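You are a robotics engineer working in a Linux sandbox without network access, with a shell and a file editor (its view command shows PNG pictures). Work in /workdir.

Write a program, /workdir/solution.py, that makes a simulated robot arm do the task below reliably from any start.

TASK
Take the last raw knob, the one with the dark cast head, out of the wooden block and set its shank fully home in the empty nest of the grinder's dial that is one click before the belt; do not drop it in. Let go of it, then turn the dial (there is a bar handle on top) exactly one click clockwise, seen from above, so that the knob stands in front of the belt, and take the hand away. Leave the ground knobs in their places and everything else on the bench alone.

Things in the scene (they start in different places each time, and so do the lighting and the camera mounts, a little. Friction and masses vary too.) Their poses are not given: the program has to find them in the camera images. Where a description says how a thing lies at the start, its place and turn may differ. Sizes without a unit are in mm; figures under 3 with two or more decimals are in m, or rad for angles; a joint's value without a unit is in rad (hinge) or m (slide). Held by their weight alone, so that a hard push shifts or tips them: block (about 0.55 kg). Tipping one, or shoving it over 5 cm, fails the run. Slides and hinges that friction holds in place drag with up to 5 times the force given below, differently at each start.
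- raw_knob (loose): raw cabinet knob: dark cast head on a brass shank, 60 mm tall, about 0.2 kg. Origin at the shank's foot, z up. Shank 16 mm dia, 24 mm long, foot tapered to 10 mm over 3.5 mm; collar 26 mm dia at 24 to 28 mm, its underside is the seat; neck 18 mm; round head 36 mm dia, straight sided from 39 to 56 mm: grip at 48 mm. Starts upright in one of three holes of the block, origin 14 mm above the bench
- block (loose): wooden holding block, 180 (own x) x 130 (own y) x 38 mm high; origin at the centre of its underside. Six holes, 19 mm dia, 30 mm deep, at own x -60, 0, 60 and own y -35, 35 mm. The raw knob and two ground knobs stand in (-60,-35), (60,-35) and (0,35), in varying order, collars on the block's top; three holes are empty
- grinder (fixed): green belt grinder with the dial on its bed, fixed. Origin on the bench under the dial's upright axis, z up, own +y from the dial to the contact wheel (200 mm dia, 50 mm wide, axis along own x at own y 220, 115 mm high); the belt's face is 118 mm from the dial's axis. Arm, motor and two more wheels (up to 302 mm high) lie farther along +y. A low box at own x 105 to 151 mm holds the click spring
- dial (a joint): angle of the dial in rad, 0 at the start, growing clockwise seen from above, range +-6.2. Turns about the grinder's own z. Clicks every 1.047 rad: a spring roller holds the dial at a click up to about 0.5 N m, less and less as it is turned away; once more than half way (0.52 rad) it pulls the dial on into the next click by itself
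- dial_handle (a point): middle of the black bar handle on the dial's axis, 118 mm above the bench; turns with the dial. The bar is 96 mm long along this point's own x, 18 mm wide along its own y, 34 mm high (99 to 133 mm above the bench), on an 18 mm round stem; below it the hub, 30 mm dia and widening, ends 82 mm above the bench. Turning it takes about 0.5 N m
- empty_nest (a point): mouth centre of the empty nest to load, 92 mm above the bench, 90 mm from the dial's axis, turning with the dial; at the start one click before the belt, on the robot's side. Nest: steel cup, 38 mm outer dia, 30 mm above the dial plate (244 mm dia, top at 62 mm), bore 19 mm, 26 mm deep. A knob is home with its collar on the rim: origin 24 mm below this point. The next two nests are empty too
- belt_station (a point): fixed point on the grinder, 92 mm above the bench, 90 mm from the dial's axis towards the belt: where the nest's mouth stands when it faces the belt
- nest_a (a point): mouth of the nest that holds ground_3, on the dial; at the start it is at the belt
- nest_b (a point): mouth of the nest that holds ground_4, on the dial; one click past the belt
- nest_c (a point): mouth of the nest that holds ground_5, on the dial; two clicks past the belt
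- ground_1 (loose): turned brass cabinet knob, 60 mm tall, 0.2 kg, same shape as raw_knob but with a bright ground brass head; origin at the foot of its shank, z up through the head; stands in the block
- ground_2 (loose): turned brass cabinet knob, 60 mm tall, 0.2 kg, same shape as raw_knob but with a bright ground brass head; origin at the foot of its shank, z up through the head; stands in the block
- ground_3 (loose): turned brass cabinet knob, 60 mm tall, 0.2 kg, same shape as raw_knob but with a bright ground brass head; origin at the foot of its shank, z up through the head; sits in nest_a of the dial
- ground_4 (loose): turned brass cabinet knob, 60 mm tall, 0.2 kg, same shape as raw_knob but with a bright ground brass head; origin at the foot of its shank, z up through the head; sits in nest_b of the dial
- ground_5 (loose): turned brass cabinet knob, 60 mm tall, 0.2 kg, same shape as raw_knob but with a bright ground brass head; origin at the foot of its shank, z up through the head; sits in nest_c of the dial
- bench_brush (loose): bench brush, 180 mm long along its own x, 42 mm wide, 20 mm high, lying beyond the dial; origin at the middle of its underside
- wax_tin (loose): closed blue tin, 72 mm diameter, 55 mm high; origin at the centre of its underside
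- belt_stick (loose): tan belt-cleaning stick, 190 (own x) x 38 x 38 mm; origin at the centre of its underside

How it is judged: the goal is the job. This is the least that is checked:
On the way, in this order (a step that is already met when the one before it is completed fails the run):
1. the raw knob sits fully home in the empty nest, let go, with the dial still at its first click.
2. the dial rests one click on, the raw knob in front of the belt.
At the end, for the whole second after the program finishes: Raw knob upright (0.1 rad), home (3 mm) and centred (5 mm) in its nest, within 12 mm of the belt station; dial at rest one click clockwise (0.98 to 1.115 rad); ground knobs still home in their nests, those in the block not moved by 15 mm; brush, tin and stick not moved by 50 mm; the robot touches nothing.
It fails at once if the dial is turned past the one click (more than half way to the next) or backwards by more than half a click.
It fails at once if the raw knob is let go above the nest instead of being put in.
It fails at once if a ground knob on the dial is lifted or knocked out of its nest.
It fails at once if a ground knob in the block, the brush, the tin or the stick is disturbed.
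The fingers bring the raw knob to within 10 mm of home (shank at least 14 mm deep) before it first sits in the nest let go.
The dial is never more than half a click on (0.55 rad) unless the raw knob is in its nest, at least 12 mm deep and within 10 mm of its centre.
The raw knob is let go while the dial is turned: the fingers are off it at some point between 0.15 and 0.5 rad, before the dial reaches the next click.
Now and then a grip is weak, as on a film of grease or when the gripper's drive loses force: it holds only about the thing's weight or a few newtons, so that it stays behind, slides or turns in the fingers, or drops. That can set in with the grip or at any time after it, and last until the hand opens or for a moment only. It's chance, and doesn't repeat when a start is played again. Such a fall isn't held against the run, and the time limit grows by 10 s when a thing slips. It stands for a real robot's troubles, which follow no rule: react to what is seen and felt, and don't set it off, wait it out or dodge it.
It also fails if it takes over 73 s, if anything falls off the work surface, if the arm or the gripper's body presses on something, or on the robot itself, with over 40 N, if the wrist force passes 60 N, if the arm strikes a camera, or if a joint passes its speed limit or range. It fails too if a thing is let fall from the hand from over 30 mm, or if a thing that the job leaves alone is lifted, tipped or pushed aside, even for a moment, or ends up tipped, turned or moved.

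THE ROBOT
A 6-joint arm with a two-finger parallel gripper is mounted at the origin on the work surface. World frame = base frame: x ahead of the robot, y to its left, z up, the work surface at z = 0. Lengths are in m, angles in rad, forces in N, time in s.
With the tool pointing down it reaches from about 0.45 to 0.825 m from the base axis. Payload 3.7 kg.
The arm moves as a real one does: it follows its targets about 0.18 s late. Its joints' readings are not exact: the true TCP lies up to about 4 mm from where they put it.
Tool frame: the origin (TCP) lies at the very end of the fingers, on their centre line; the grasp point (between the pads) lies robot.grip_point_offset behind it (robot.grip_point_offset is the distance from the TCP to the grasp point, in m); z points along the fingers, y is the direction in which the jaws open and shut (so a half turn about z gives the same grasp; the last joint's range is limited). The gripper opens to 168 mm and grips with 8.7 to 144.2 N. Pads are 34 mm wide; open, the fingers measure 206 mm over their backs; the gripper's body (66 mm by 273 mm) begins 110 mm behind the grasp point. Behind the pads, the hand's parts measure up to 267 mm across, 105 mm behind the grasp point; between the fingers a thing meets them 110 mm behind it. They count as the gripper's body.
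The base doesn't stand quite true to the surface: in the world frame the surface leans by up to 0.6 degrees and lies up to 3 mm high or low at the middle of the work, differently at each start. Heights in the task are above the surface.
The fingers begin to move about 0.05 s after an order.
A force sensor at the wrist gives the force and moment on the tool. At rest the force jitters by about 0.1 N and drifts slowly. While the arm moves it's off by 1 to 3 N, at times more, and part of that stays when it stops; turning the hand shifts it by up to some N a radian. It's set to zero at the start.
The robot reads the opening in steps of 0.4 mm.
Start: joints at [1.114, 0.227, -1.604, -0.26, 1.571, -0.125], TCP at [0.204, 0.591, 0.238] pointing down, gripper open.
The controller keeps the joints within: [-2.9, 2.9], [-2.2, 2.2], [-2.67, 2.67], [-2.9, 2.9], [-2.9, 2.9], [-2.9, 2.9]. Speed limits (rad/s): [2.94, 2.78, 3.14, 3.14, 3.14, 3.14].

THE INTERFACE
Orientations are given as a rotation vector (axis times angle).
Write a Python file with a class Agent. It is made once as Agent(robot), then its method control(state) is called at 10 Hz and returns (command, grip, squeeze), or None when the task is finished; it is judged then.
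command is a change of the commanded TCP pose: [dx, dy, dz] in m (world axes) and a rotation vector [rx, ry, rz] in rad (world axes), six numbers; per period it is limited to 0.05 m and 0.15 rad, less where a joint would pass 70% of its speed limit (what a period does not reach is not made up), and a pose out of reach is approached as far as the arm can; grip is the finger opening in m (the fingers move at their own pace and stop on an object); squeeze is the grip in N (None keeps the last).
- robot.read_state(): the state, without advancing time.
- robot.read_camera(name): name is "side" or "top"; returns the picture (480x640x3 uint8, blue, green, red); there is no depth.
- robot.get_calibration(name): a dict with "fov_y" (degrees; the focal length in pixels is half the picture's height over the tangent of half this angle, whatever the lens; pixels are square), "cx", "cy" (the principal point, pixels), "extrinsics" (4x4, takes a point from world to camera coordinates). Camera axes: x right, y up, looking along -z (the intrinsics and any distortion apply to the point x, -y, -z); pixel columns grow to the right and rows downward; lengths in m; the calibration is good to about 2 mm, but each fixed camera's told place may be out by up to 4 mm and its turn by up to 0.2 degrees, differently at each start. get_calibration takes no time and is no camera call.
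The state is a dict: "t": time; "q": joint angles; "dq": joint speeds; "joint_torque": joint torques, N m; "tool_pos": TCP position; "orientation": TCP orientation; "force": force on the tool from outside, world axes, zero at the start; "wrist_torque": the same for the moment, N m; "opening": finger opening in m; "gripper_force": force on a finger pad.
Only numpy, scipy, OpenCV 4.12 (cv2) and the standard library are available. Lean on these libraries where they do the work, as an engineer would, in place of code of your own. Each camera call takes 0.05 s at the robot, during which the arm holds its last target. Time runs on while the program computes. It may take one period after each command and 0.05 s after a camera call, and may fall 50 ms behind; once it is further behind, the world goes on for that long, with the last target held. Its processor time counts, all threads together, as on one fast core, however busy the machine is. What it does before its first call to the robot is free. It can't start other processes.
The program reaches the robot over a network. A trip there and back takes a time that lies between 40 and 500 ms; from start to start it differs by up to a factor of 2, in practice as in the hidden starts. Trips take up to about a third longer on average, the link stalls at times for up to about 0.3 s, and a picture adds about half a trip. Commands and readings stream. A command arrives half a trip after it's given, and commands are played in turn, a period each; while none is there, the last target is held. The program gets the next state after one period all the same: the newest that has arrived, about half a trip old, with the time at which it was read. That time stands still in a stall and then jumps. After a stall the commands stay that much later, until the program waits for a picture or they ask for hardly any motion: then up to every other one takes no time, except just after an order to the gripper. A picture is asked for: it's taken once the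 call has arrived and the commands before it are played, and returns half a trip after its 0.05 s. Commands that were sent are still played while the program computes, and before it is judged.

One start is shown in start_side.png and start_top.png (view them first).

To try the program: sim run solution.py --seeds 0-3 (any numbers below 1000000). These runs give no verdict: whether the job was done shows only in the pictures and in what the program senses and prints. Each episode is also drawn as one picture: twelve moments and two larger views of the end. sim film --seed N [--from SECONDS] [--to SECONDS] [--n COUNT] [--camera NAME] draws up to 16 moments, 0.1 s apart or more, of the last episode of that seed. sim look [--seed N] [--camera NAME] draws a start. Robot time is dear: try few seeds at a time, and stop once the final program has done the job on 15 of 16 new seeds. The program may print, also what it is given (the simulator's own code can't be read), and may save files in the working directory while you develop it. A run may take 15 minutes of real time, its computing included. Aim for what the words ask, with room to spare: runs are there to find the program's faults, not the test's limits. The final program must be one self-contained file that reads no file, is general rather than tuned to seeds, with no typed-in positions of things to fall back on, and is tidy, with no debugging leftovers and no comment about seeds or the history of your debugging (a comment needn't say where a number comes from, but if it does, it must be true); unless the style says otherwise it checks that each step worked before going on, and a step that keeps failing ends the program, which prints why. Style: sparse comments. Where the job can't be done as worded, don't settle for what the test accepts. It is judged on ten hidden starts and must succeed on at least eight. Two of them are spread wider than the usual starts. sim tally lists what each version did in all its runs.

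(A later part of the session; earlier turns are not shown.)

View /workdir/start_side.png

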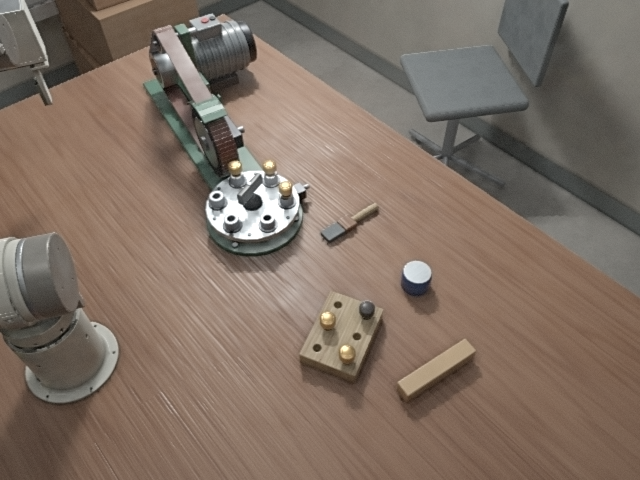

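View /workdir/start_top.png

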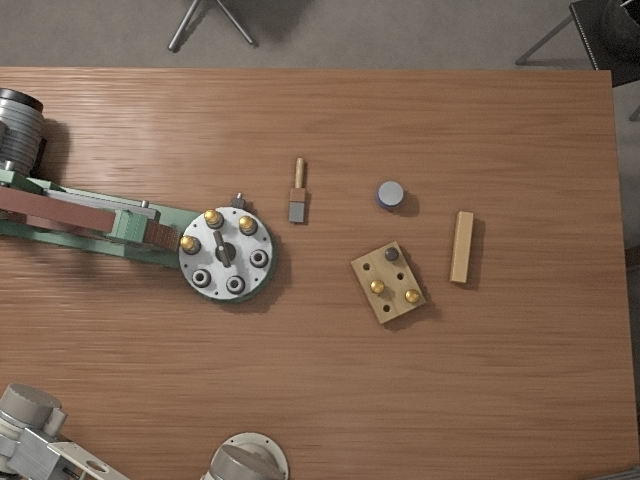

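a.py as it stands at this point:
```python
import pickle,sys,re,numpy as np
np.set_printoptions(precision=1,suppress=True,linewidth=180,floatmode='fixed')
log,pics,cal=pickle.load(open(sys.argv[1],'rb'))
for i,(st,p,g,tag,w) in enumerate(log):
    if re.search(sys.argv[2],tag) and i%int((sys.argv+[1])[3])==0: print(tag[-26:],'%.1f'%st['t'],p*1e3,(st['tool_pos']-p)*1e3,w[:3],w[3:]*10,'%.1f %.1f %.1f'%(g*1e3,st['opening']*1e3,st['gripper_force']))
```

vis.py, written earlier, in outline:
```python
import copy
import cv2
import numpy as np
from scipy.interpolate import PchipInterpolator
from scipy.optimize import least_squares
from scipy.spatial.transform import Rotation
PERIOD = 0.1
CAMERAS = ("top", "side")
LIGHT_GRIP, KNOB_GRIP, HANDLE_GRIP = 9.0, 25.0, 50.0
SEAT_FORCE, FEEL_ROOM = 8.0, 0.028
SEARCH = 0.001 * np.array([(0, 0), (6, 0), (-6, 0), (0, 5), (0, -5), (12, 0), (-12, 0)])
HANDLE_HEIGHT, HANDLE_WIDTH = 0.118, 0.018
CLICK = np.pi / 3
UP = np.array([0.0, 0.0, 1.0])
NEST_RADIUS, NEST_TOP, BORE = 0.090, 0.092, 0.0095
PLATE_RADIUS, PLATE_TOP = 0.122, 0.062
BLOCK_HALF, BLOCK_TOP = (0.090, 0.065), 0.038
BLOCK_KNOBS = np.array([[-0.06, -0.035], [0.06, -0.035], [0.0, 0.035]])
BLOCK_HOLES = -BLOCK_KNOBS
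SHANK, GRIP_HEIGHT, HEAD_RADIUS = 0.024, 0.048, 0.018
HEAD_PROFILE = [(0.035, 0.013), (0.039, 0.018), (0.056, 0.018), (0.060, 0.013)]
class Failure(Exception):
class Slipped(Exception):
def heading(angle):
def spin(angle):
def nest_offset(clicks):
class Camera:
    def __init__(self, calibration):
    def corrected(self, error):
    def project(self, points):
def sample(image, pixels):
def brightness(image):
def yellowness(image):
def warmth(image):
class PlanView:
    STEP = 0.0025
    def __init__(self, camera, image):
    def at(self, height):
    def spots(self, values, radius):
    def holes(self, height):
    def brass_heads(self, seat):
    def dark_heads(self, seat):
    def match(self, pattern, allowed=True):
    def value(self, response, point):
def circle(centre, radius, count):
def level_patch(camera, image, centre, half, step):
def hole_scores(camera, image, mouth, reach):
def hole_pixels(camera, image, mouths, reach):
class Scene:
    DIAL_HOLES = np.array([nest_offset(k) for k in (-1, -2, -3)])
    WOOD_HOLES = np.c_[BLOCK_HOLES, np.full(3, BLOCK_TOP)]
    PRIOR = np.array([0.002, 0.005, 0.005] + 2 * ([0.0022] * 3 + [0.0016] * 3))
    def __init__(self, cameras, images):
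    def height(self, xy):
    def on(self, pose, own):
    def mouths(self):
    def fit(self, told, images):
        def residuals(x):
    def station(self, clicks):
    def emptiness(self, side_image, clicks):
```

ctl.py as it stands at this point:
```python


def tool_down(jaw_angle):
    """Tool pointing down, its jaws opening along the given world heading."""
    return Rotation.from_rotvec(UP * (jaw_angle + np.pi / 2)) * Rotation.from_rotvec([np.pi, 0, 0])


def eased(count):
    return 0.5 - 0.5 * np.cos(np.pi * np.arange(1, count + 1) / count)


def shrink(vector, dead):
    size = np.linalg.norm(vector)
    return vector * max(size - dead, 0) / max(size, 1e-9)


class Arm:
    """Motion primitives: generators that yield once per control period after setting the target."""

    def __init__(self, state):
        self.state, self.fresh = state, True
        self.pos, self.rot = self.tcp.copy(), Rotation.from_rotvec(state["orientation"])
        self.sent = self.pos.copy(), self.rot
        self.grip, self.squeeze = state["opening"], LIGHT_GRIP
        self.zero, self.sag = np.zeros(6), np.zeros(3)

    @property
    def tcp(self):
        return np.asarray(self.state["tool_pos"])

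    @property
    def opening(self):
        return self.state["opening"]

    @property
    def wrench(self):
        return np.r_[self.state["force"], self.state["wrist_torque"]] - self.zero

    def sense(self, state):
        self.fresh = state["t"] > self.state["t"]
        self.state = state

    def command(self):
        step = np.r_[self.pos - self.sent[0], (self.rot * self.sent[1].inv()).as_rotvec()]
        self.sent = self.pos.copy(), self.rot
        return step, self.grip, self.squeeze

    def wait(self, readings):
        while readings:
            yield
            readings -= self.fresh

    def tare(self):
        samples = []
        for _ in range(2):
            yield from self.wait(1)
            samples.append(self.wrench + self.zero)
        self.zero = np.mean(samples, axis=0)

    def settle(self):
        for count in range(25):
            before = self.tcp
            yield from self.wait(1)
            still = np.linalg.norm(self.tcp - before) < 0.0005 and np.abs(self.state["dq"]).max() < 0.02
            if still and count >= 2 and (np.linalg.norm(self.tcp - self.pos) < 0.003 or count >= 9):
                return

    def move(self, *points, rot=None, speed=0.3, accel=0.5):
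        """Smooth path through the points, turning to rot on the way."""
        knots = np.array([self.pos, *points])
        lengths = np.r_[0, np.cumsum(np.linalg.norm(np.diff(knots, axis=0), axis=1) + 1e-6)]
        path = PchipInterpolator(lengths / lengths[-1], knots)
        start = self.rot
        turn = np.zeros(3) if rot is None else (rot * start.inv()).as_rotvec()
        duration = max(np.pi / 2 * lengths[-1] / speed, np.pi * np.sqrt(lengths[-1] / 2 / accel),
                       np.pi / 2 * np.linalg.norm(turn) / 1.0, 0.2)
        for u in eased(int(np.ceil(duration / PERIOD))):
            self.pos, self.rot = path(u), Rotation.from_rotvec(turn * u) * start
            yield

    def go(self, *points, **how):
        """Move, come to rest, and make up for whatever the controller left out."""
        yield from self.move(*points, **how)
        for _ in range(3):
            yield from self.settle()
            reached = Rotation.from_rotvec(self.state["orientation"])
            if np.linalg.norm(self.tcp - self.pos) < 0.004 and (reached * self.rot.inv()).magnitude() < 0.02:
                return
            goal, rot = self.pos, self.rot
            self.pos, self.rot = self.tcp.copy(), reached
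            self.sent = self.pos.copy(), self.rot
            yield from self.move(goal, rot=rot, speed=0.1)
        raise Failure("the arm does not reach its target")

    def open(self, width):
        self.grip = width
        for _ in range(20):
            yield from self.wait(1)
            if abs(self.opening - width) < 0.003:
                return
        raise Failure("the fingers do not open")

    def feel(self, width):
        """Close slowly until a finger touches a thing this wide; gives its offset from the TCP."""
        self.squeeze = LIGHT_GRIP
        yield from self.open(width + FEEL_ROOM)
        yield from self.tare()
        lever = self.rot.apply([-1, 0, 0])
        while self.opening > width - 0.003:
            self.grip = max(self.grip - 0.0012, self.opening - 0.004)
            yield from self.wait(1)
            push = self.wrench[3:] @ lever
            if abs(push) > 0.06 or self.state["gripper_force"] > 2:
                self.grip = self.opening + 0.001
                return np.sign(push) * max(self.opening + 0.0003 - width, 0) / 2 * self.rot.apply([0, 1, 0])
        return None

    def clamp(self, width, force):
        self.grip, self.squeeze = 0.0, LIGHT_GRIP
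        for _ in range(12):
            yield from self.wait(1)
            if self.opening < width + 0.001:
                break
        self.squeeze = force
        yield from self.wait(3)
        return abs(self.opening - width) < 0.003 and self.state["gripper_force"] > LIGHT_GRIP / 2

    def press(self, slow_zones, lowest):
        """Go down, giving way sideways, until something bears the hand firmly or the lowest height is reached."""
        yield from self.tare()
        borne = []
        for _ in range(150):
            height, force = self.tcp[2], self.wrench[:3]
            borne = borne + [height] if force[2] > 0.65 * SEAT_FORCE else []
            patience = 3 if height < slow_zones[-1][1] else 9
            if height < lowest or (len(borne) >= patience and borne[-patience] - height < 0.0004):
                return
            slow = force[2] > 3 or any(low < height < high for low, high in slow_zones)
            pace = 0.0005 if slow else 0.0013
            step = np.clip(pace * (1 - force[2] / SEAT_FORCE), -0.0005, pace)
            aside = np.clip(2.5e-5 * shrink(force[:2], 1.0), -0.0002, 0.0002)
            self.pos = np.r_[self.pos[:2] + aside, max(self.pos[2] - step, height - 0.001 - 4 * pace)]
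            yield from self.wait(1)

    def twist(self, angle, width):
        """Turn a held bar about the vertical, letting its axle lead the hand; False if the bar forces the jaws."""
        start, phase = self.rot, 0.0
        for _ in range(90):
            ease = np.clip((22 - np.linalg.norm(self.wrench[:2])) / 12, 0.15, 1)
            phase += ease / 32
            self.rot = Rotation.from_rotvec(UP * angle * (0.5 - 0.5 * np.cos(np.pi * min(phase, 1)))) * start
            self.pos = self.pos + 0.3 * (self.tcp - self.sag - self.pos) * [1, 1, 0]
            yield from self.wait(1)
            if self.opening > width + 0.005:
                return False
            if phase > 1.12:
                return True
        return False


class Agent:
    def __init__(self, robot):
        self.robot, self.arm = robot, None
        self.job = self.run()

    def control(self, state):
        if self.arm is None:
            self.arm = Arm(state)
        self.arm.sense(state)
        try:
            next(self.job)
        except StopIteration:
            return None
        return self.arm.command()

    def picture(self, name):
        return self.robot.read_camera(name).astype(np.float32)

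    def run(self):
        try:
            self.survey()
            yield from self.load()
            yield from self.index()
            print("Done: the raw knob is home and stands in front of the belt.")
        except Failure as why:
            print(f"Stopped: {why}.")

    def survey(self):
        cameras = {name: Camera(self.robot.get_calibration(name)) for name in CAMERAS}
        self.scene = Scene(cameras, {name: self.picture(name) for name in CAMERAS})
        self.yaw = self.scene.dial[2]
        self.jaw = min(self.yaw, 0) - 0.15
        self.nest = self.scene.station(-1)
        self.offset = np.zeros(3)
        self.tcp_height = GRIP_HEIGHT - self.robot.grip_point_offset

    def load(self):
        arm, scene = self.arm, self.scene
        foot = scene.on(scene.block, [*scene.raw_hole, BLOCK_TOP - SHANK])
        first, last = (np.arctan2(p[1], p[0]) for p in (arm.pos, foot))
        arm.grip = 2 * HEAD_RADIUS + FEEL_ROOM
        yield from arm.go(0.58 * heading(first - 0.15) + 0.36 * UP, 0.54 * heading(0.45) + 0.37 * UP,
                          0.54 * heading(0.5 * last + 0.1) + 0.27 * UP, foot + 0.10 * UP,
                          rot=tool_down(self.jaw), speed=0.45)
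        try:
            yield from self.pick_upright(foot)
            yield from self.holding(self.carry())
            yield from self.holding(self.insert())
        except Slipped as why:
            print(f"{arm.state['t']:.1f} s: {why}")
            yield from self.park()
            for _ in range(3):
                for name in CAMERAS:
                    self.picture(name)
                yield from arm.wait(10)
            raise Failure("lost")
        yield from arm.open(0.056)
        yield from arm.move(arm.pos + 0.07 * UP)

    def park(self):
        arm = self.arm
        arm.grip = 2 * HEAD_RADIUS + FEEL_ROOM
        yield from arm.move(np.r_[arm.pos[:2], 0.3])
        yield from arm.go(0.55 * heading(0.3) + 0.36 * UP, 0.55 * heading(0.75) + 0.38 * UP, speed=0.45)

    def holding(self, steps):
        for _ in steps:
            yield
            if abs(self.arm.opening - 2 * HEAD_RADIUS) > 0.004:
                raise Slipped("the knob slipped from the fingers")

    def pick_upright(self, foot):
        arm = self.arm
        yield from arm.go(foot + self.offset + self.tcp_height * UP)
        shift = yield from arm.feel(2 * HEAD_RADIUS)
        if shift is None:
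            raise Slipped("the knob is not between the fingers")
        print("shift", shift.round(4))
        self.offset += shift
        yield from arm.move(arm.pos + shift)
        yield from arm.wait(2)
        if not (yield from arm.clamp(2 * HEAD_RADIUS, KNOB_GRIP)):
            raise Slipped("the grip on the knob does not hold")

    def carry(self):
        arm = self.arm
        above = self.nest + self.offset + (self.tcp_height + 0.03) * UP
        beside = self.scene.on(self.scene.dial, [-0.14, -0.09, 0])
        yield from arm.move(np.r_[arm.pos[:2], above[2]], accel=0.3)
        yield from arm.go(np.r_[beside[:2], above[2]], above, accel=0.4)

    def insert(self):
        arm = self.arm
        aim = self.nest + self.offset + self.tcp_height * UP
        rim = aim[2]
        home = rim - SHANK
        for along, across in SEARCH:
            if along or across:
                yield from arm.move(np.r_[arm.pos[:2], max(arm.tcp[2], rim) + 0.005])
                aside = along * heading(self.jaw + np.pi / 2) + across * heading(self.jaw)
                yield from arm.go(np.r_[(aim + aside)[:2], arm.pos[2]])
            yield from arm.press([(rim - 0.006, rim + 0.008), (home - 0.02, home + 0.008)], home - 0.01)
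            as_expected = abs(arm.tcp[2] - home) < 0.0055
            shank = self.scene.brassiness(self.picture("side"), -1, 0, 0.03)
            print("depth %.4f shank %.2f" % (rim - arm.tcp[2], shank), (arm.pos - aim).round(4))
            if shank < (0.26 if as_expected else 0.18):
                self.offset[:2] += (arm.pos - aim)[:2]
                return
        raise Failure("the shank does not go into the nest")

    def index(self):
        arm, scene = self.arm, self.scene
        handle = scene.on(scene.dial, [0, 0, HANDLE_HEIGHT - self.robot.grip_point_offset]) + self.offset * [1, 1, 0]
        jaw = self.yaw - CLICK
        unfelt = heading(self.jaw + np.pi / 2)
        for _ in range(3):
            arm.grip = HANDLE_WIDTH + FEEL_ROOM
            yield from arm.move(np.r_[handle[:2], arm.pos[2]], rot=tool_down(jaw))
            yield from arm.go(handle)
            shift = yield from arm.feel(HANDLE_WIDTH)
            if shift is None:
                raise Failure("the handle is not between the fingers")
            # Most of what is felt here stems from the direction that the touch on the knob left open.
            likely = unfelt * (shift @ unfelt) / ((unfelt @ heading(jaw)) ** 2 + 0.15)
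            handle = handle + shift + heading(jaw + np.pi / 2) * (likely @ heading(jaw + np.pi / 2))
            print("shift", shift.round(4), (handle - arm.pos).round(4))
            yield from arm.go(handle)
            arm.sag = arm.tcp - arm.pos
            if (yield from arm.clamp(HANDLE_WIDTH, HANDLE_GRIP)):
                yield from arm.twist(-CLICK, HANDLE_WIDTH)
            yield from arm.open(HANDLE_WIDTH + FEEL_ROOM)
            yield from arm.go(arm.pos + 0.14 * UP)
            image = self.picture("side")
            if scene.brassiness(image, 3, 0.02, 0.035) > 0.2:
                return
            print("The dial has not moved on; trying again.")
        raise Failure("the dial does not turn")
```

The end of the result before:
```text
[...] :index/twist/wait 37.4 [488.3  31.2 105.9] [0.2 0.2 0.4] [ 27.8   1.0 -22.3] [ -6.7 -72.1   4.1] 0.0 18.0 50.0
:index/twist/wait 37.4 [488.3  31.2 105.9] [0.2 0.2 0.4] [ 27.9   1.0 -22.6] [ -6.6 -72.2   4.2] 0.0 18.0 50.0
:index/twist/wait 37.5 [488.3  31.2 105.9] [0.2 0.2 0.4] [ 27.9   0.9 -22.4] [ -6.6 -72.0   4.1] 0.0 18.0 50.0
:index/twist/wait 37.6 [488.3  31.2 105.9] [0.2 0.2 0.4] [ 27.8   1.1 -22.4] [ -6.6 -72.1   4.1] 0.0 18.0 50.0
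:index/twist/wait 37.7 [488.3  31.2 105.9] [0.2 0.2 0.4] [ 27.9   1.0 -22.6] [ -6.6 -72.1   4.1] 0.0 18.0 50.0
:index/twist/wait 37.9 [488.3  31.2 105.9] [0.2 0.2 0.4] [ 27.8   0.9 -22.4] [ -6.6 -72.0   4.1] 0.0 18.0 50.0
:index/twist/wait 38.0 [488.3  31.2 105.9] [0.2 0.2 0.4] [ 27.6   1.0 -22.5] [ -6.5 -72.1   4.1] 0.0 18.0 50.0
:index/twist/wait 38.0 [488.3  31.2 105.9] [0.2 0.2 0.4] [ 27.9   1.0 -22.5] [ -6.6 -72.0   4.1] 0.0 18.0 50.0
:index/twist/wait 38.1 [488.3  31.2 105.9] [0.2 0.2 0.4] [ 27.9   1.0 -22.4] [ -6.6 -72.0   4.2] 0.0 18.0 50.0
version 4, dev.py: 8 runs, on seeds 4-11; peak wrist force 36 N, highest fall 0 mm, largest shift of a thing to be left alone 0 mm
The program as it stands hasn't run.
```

```bash
cd /workdir; python3 a.py d/r_537_6175.pkl 'upright/clamp|carry/move' | head -24
python3 - <<'E'
s=open('ctl.py').read()
a=s.index('    def press(');b=s.index('class Agent')
s=s[:a]+'''    def press(self, slow_zones, lowest):
        """Go down, giving way sideways, until something bears the hand or the lowest height is reached."""
        yield from self.tare()
        heights, pushes = [], []
        while len(heights) < 150:
            height, force = self.tcp[2], self.wrench[:3]
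            heights.append(height)
            pushes.append(force[2])
            patience = 3 if height < slow_zones[-1][1] else 10
            stuck = len(heights) > patience and min(heights[:-patience]) - height < 0.0005
            if height < lowest or (stuck and max(pushes[-patience:]) > 0.6 * SEAT_FORCE):
                break
            slow = force[2] > 3 or any(low < height < high for low, high in slow_zones)
            pace = 0.0005 if slow else 0.0013
            step = np.clip(pace * (1 - force[2] / SEAT_FORCE), -0.0005, pace)
            aside = np.clip(2.5e-5 * shrink(force[:2], 1.0), -0.0002, 0.0002)
            self.pos = np.r_[self.pos[:2] + aside, max(self.pos[2] - step, height - 0.001 - 4.5 * pace)]
            if force[2] > SEAT_FORCE:
                self.pos[2] = max(self.pos[2], height - 0.001)
            yield from self.wait(1)
        self.pos = np.r_[self.pos[:2], self.tcp[2] - 0.0005]
        yield

    def twist(self, angle, width):
        """Turn a held bar about the vertical, letting its axle lead the hand; False if the bar forces the jaws."""
        start = self.rot
        for u in np.r_[eased(32), np.ones(3)]:
            self.rot = Rotation.from_rotvec(UP * angle * u) * start
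            # The servos wind up against a rigid thing, so the target follows the measured place.
            lead = self.tcp - self.sag + 1.4e-5 * self.wrench[:3] - self.pos
            self.pos = self.pos + 0.5 * lead * [1, 1, 0]
            yield from self.wait(1)
            if self.opening > width + 0.005:
                return False
        return True


'''+s[b:]
open('ctl.py','w').write(s)
E
cat > drop.py <<'E'
    def meddle(s,out,st):
        if out is None: return out
        if not hasattr(s,'t0') and 'carry' in s.where():
            s.t0=st['t']+DELAYS[int(s.scene.dial[0]*1e5)%len(DELAYS)]; print('drop after',s.t0-st['t'])
        if hasattr(s,'t0') and s.t0<st['t']<s.t0+.35: return out[0],0.039,out[2]
        return out
DELAYS=[1.0,1.5,2.2,2.6,3.0,3.4]
E
mv d/r_* old/; cat vis.py ctl.py wrap.py drop.py > devd.py; sim run devd.py --seeds 12-17
```

```text
ad/pick_upright/clamp/wait 9.4 [ 442.5 -265.8   50.4] [0.1 0.5 0.1] [-0.1 -0.1 -0.4] [-0.1 -0.1  0.0] 0.0 37.8 0.0
ad/pick_upright/clamp/wait 9.5 [ 442.5 -265.8   50.4] [0.0 0.6 0.0] [-0.1 -0.2 -0.1] [-0.1 -0.1  0.0] 0.0 37.8 0.0
ad/pick_upright/clamp/wait 9.6 [ 442.5 -265.8   50.4] [0.0 0.6 0.1] [ 0.0 -0.0 -1.1] [-0.2 -0.1 -0.0] 0.0 35.5 9.0
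ad/pick_upright/clamp/wait 9.7 [ 442.5 -265.8   50.4] [-0.0  0.6  0.1] [-0.1  0.1 -1.9] [0.1 0.1 0.0] 0.0 35.2 25.0
ad/pick_upright/clamp/wait 9.8 [ 442.5 -265.8   50.4] [0.0 0.5 0.2] [-0.2  0.1 -2.1] [ 0.0 -0.0 -0.1] 0.0 35.2 25.0
:load/holding/carry/move 9.9 [ 442.5 -265.8   51.8] [ 0.1  0.5 -1.0] [-0.0 -0.3 -1.8] [ 0.1 -0.0 -0.1] 0.0 35.2 25.0
:load/holding/carry/move 10.0 [ 442.5 -265.8   55.8] [ 0.1  0.5 -5.0] [ 0.0 -0.1 -1.6] [ 0.1 -0.1  0.0] 0.0 35.5 15.7
:load/holding/carry/move 10.1 [ 442.5 -265.8   62.4] [  0.2   0.4 -11.3] [ 0.1  0.0 -1.5] [0.2 0.4 0.0] 0.0 35.5 10.2
:load/holding/carry/move 10.2 [ 442.5 -265.8   71.0] [ -0.3   0.8 -19.3] [-0.5 -0.2 -2.4] [-0.3 -0.2  0.0] 0.0 35.5 10.1
:load/holding/carry/move 10.3 [ 442.5 -265.8   81.4] [ -0.8   1.3 -27.4] [-0.1  0.1 -3.3] [0.2 0.1 0.0] 0.0 35.2 25.0
:load/holding/carry/move 10.4 [ 442.5 -265.8   92.9] [ -0.5   1.0 -33.3] [-1.0 -0.4 -2.8] [ 0.1 -0.0 -0.0] 0.0 35.2 25.0
:load/holding/carry/move 10.5 [ 442.5 -265.8  105.1] [ -0.0   0.6 -36.5] [ 0.2 -0.7 -2.6] [ 0.0 -0.2  0.1] 0.0 35.2 25.0
:load/holding/carry/move 10.6 [ 442.5 -265.8  117.3] [  0.2   0.4 -39.7] [-0.1 -0.3 -1.4] [-0.1 -0.1 -0.1] 0.0 35.2 25.0
:load/holding/carry/move 10.7 [ 442.5 -265.8  128.8] [  0.4   0.3 -39.3] [-1.3  0.1 -1.6] [-0.1 -0.0  0.1] 0.0 35.2 25.0
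:load/holding/carry/move 10.8 [ 442.5 -265.8  139.2] [  0.5   0.1 -37.8] [-0.6 -0.5 -2.0] [-0.1  0.0  0.1] 0.0 35.2 25.0
:load/holding/carry/move 10.9 [ 442.5 -265.8  147.8] [  0.6   0.1 -35.3] [-0.2 -0.0 -2.2] [ 0.0 -0.1  0.0] 0.0 35.2 25.0
:load/holding/carry/move 11.0 [ 442.5 -265.8  154.3] [  0.7  -0.0 -29.0] [ 1.1  0.4 -2.4] [-0.1 -0.1  0.1] 0.0 35.2 25.0
:load/holding/carry/move 11.1 [ 442.5 -265.8  158.4] [  0.8  -0.1 -22.2] [ 0.4  0.1 -2.7] [-0.0 -0.1  0.0] 0.0 35.2 25.0
:load/holding/carry/move 11.2 [ 442.5 -265.8  159.7] [  0.8  -0.1 -14.2] [-0.6  0.3 -1.6] [-0.0 -0.0  0.0] 0.0 35.2 25.0
seed 12: ran (23.17 s, 0.51 s of it while the program computed)
  peaks (forces smoothed over 0.04 s; joint_speed as a share of its limit): {'wrist_N': 3.89, 'joint_speed': 0.28}
  printed:
    shift [-0.0006  0.0002 -0.    ]
    drop after 1.5
    13.1 s: the knob slipped from the fingers
    Stopped: lost.
    /workdir/d/r_488_12242.pkl
seed 13: ran (24.23 s, 0.33 s of it while the program computed)
  peaks (forces smoothed over 0.04 s; joint_speed as a share of its limit): {'wrist_N': 4.15, 'joint_speed': 0.28}
  printed:
    shift [-0.0014  0.0004 -0.    ]
    drop after 3.0
    14.4 s: the knob slipped from the fingers
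    Stopped: lost.
    /workdir/d/r_500_12239.pkl
seed 14: ran (20.96 s, 0.38 s of it while the program computed)
  peaks (forces smoothed over 0.04 s; joint_speed as a share of its limit): {'wrist_N': 2.74, 'joint_speed': 0.29}
  printed:
    shift [-0.001   0.0002 -0.    ]
    drop after 1.0
    11.5 s: the knob slipped from the fingers
    Stopped: lost.
    /workdir/d/r_630_12241.pkl
seed 15: ran (23.39 s, 0.39 s of it while the program computed)
  peaks (forces smoothed over 0.04 s; joint_speed as a share of its limit): {'wrist_N': 2.83, 'joint_speed': 0.29}
  printed:
    shift [ 0.0004 -0.0002  0.    ]
    drop after 2.5999999999999996
    14.0 s: the knob slipped from the fingers
    Stopped: lost.
    /workdir/d/r_624_12238.pkl
seed 16: ran (20.97 s, 0.33 s of it while the program computed)
  peaks (forces smoothed over 0.04 s; joint_speed as a share of its limit): {'wrist_N': 4.6, 'joint_speed': 0.29}
  printed:
    shift [-0.0036  0.0008 -0.    ]
    drop after 2.5999999999999996
    10.6 s: the knob slipped from the fingers
    Stopped: lost.
    /workdir/d/r_635_13318.pkl
seed 17: ran (22.07 s, 0.34 s of it while the program computed)
  peaks (forces smoothed over 0.04 s; joint_speed as a share of its limit): {'wrist_N': 3.29, 'joint_speed': 0.29}
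  printed:
    shift [ 0.0001 -0.      0.    ]
    drop after 3.0
    13.3 s: the knob slipped from the fingers
    Stopped: lost.
    /workdir/d/r_565_13507.pkl
seed 12 drawn, picture: /workdir/pics/film_21_12.png
seed 13 drawn, picture: /workdir/pics/film_21_13.png
seed 14 drawn, picture: /workdir/pics/film_21_14.png
seed 15 drawn, picture: /workdir/pics/film_21_15.png
seed 16 drawn, picture: /workdir/pics/film_21_16.png
seed 17 drawn, picture: /workdir/pics/film_21_17.png
6 run
```

```bash
cd /workdir; python3 a.py d/r_635_13318.pkl 'upright/clamp|carry'; cat > c4.py <<'E'
import pickle,sys
from vis import *
rows=[]
for f in sys.argv[1:]:
    log,pics,cal=pickle.load(open(f,'rb'))
    rows.append(np.hstack([pics[-2][3][100:420,100:540],pics[-1][3][100:420,60:500]]))
cv2.imwrite('pics/z.png',np.hstack([np.vstack(rows[:3]),np.vstack(rows[3:])]))
E
python3 c4.py d/r_*; ls d
```

View /workdir/pics/z.png

```text
ad/pick_upright/clamp/wait 9.3 [ 472.2 -412.1   53.2] [ 1.2  0.7 -0.6] [0.0 0.4 0.1] [0.2 0.1 0.1] 0.0 44.1 0.0
ad/pick_upright/clamp/wait 9.4 [ 472.2 -412.1   53.2] [0.4 0.4 0.2] [-0.3  0.0 -0.1] [-0.0  0.1 -0.0] 0.0 44.1 0.0
ad/pick_upright/clamp/wait 9.5 [ 472.2 -412.1   53.2] [0.3 0.3 0.6] [-0.2  0.1  0.1] [-0.0 -0.0  0.1] 0.0 41.5 0.0
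ad/pick_upright/clamp/wait 9.6 [ 472.2 -412.1   53.2] [0.3 0.3 0.6] [-0.4  0.1  1.3] [ 0.3  0.6 -0.1] 0.0 35.5 9.0
ad/pick_upright/clamp/wait 9.7 [ 472.2 -412.1   53.2] [0.3 0.3 0.6] [-0.4  0.1  1.7] [ 0.3  0.6 -0.0] 0.0 35.5 9.0
ad/pick_upright/clamp/wait 9.8 [ 472.2 -412.1   53.2] [0.3 0.3 0.6] [ 0.3 -0.0  0.8] [-1.3 -1.0 -0.1] 0.0 35.5 10.3
:load/holding/carry/move 9.9 [ 472.2 -412.1   54.5] [ 0.3  0.3 -0.8] [ 0.4 -0.4  1.2] [-1.3 -1.3  0.0] 0.0 35.5 9.8
:load/holding/carry/move 10.0 [ 472.2 -412.1   58.4] [ 0.3  0.4 -4.7] [ 0.4 -0.3  0.7] [-1.0 -1.2  0.1] 0.0 35.5 9.8
:load/holding/carry/move 10.1 [ 472.2 -412.1   64.7] [  0.2   0.4 -11.0] [ 0.2  0.1 -0.8] [-0.5 -0.3  0.0] 0.0 35.5 9.8
:load/holding/carry/move 10.2 [ 472.2 -412.1   73.1] [  0.1   0.6 -19.0] [ 0.2  0.0 -1.6] [-0.4 -0.5  0.0] 0.0 35.5 9.8
:load/holding/carry/move 10.3 [ 472.2 -412.1   83.1] [ -0.6   1.3 -27.6] [-0.2 -0.1 -1.6] [ 0.1  0.0 -0.1] 0.0 35.5 9.7
:load/holding/carry/move 10.4 [ 472.2 -412.1   94.3] [ -0.6   1.3 -34.5] [-0.7  0.3 -2.9] [0.3 0.5 0.2] 0.0 35.5 9.8
:load/holding/carry/move 10.5 [ 472.2 -412.1  106.1] [ -0.2   0.9 -39.1] [-0.4  0.0 -1.5] [0.0 0.3 0.0] 0.0 35.2 9.7
m1.pkl
p0_872.pkl
p1_871.pkl
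r_488_12242.pkl
r_500_12239.pkl
r_565_13507.pkl
r_624_12238.pkl
r_630_12241.pkl
r_635_13318.pkl
```

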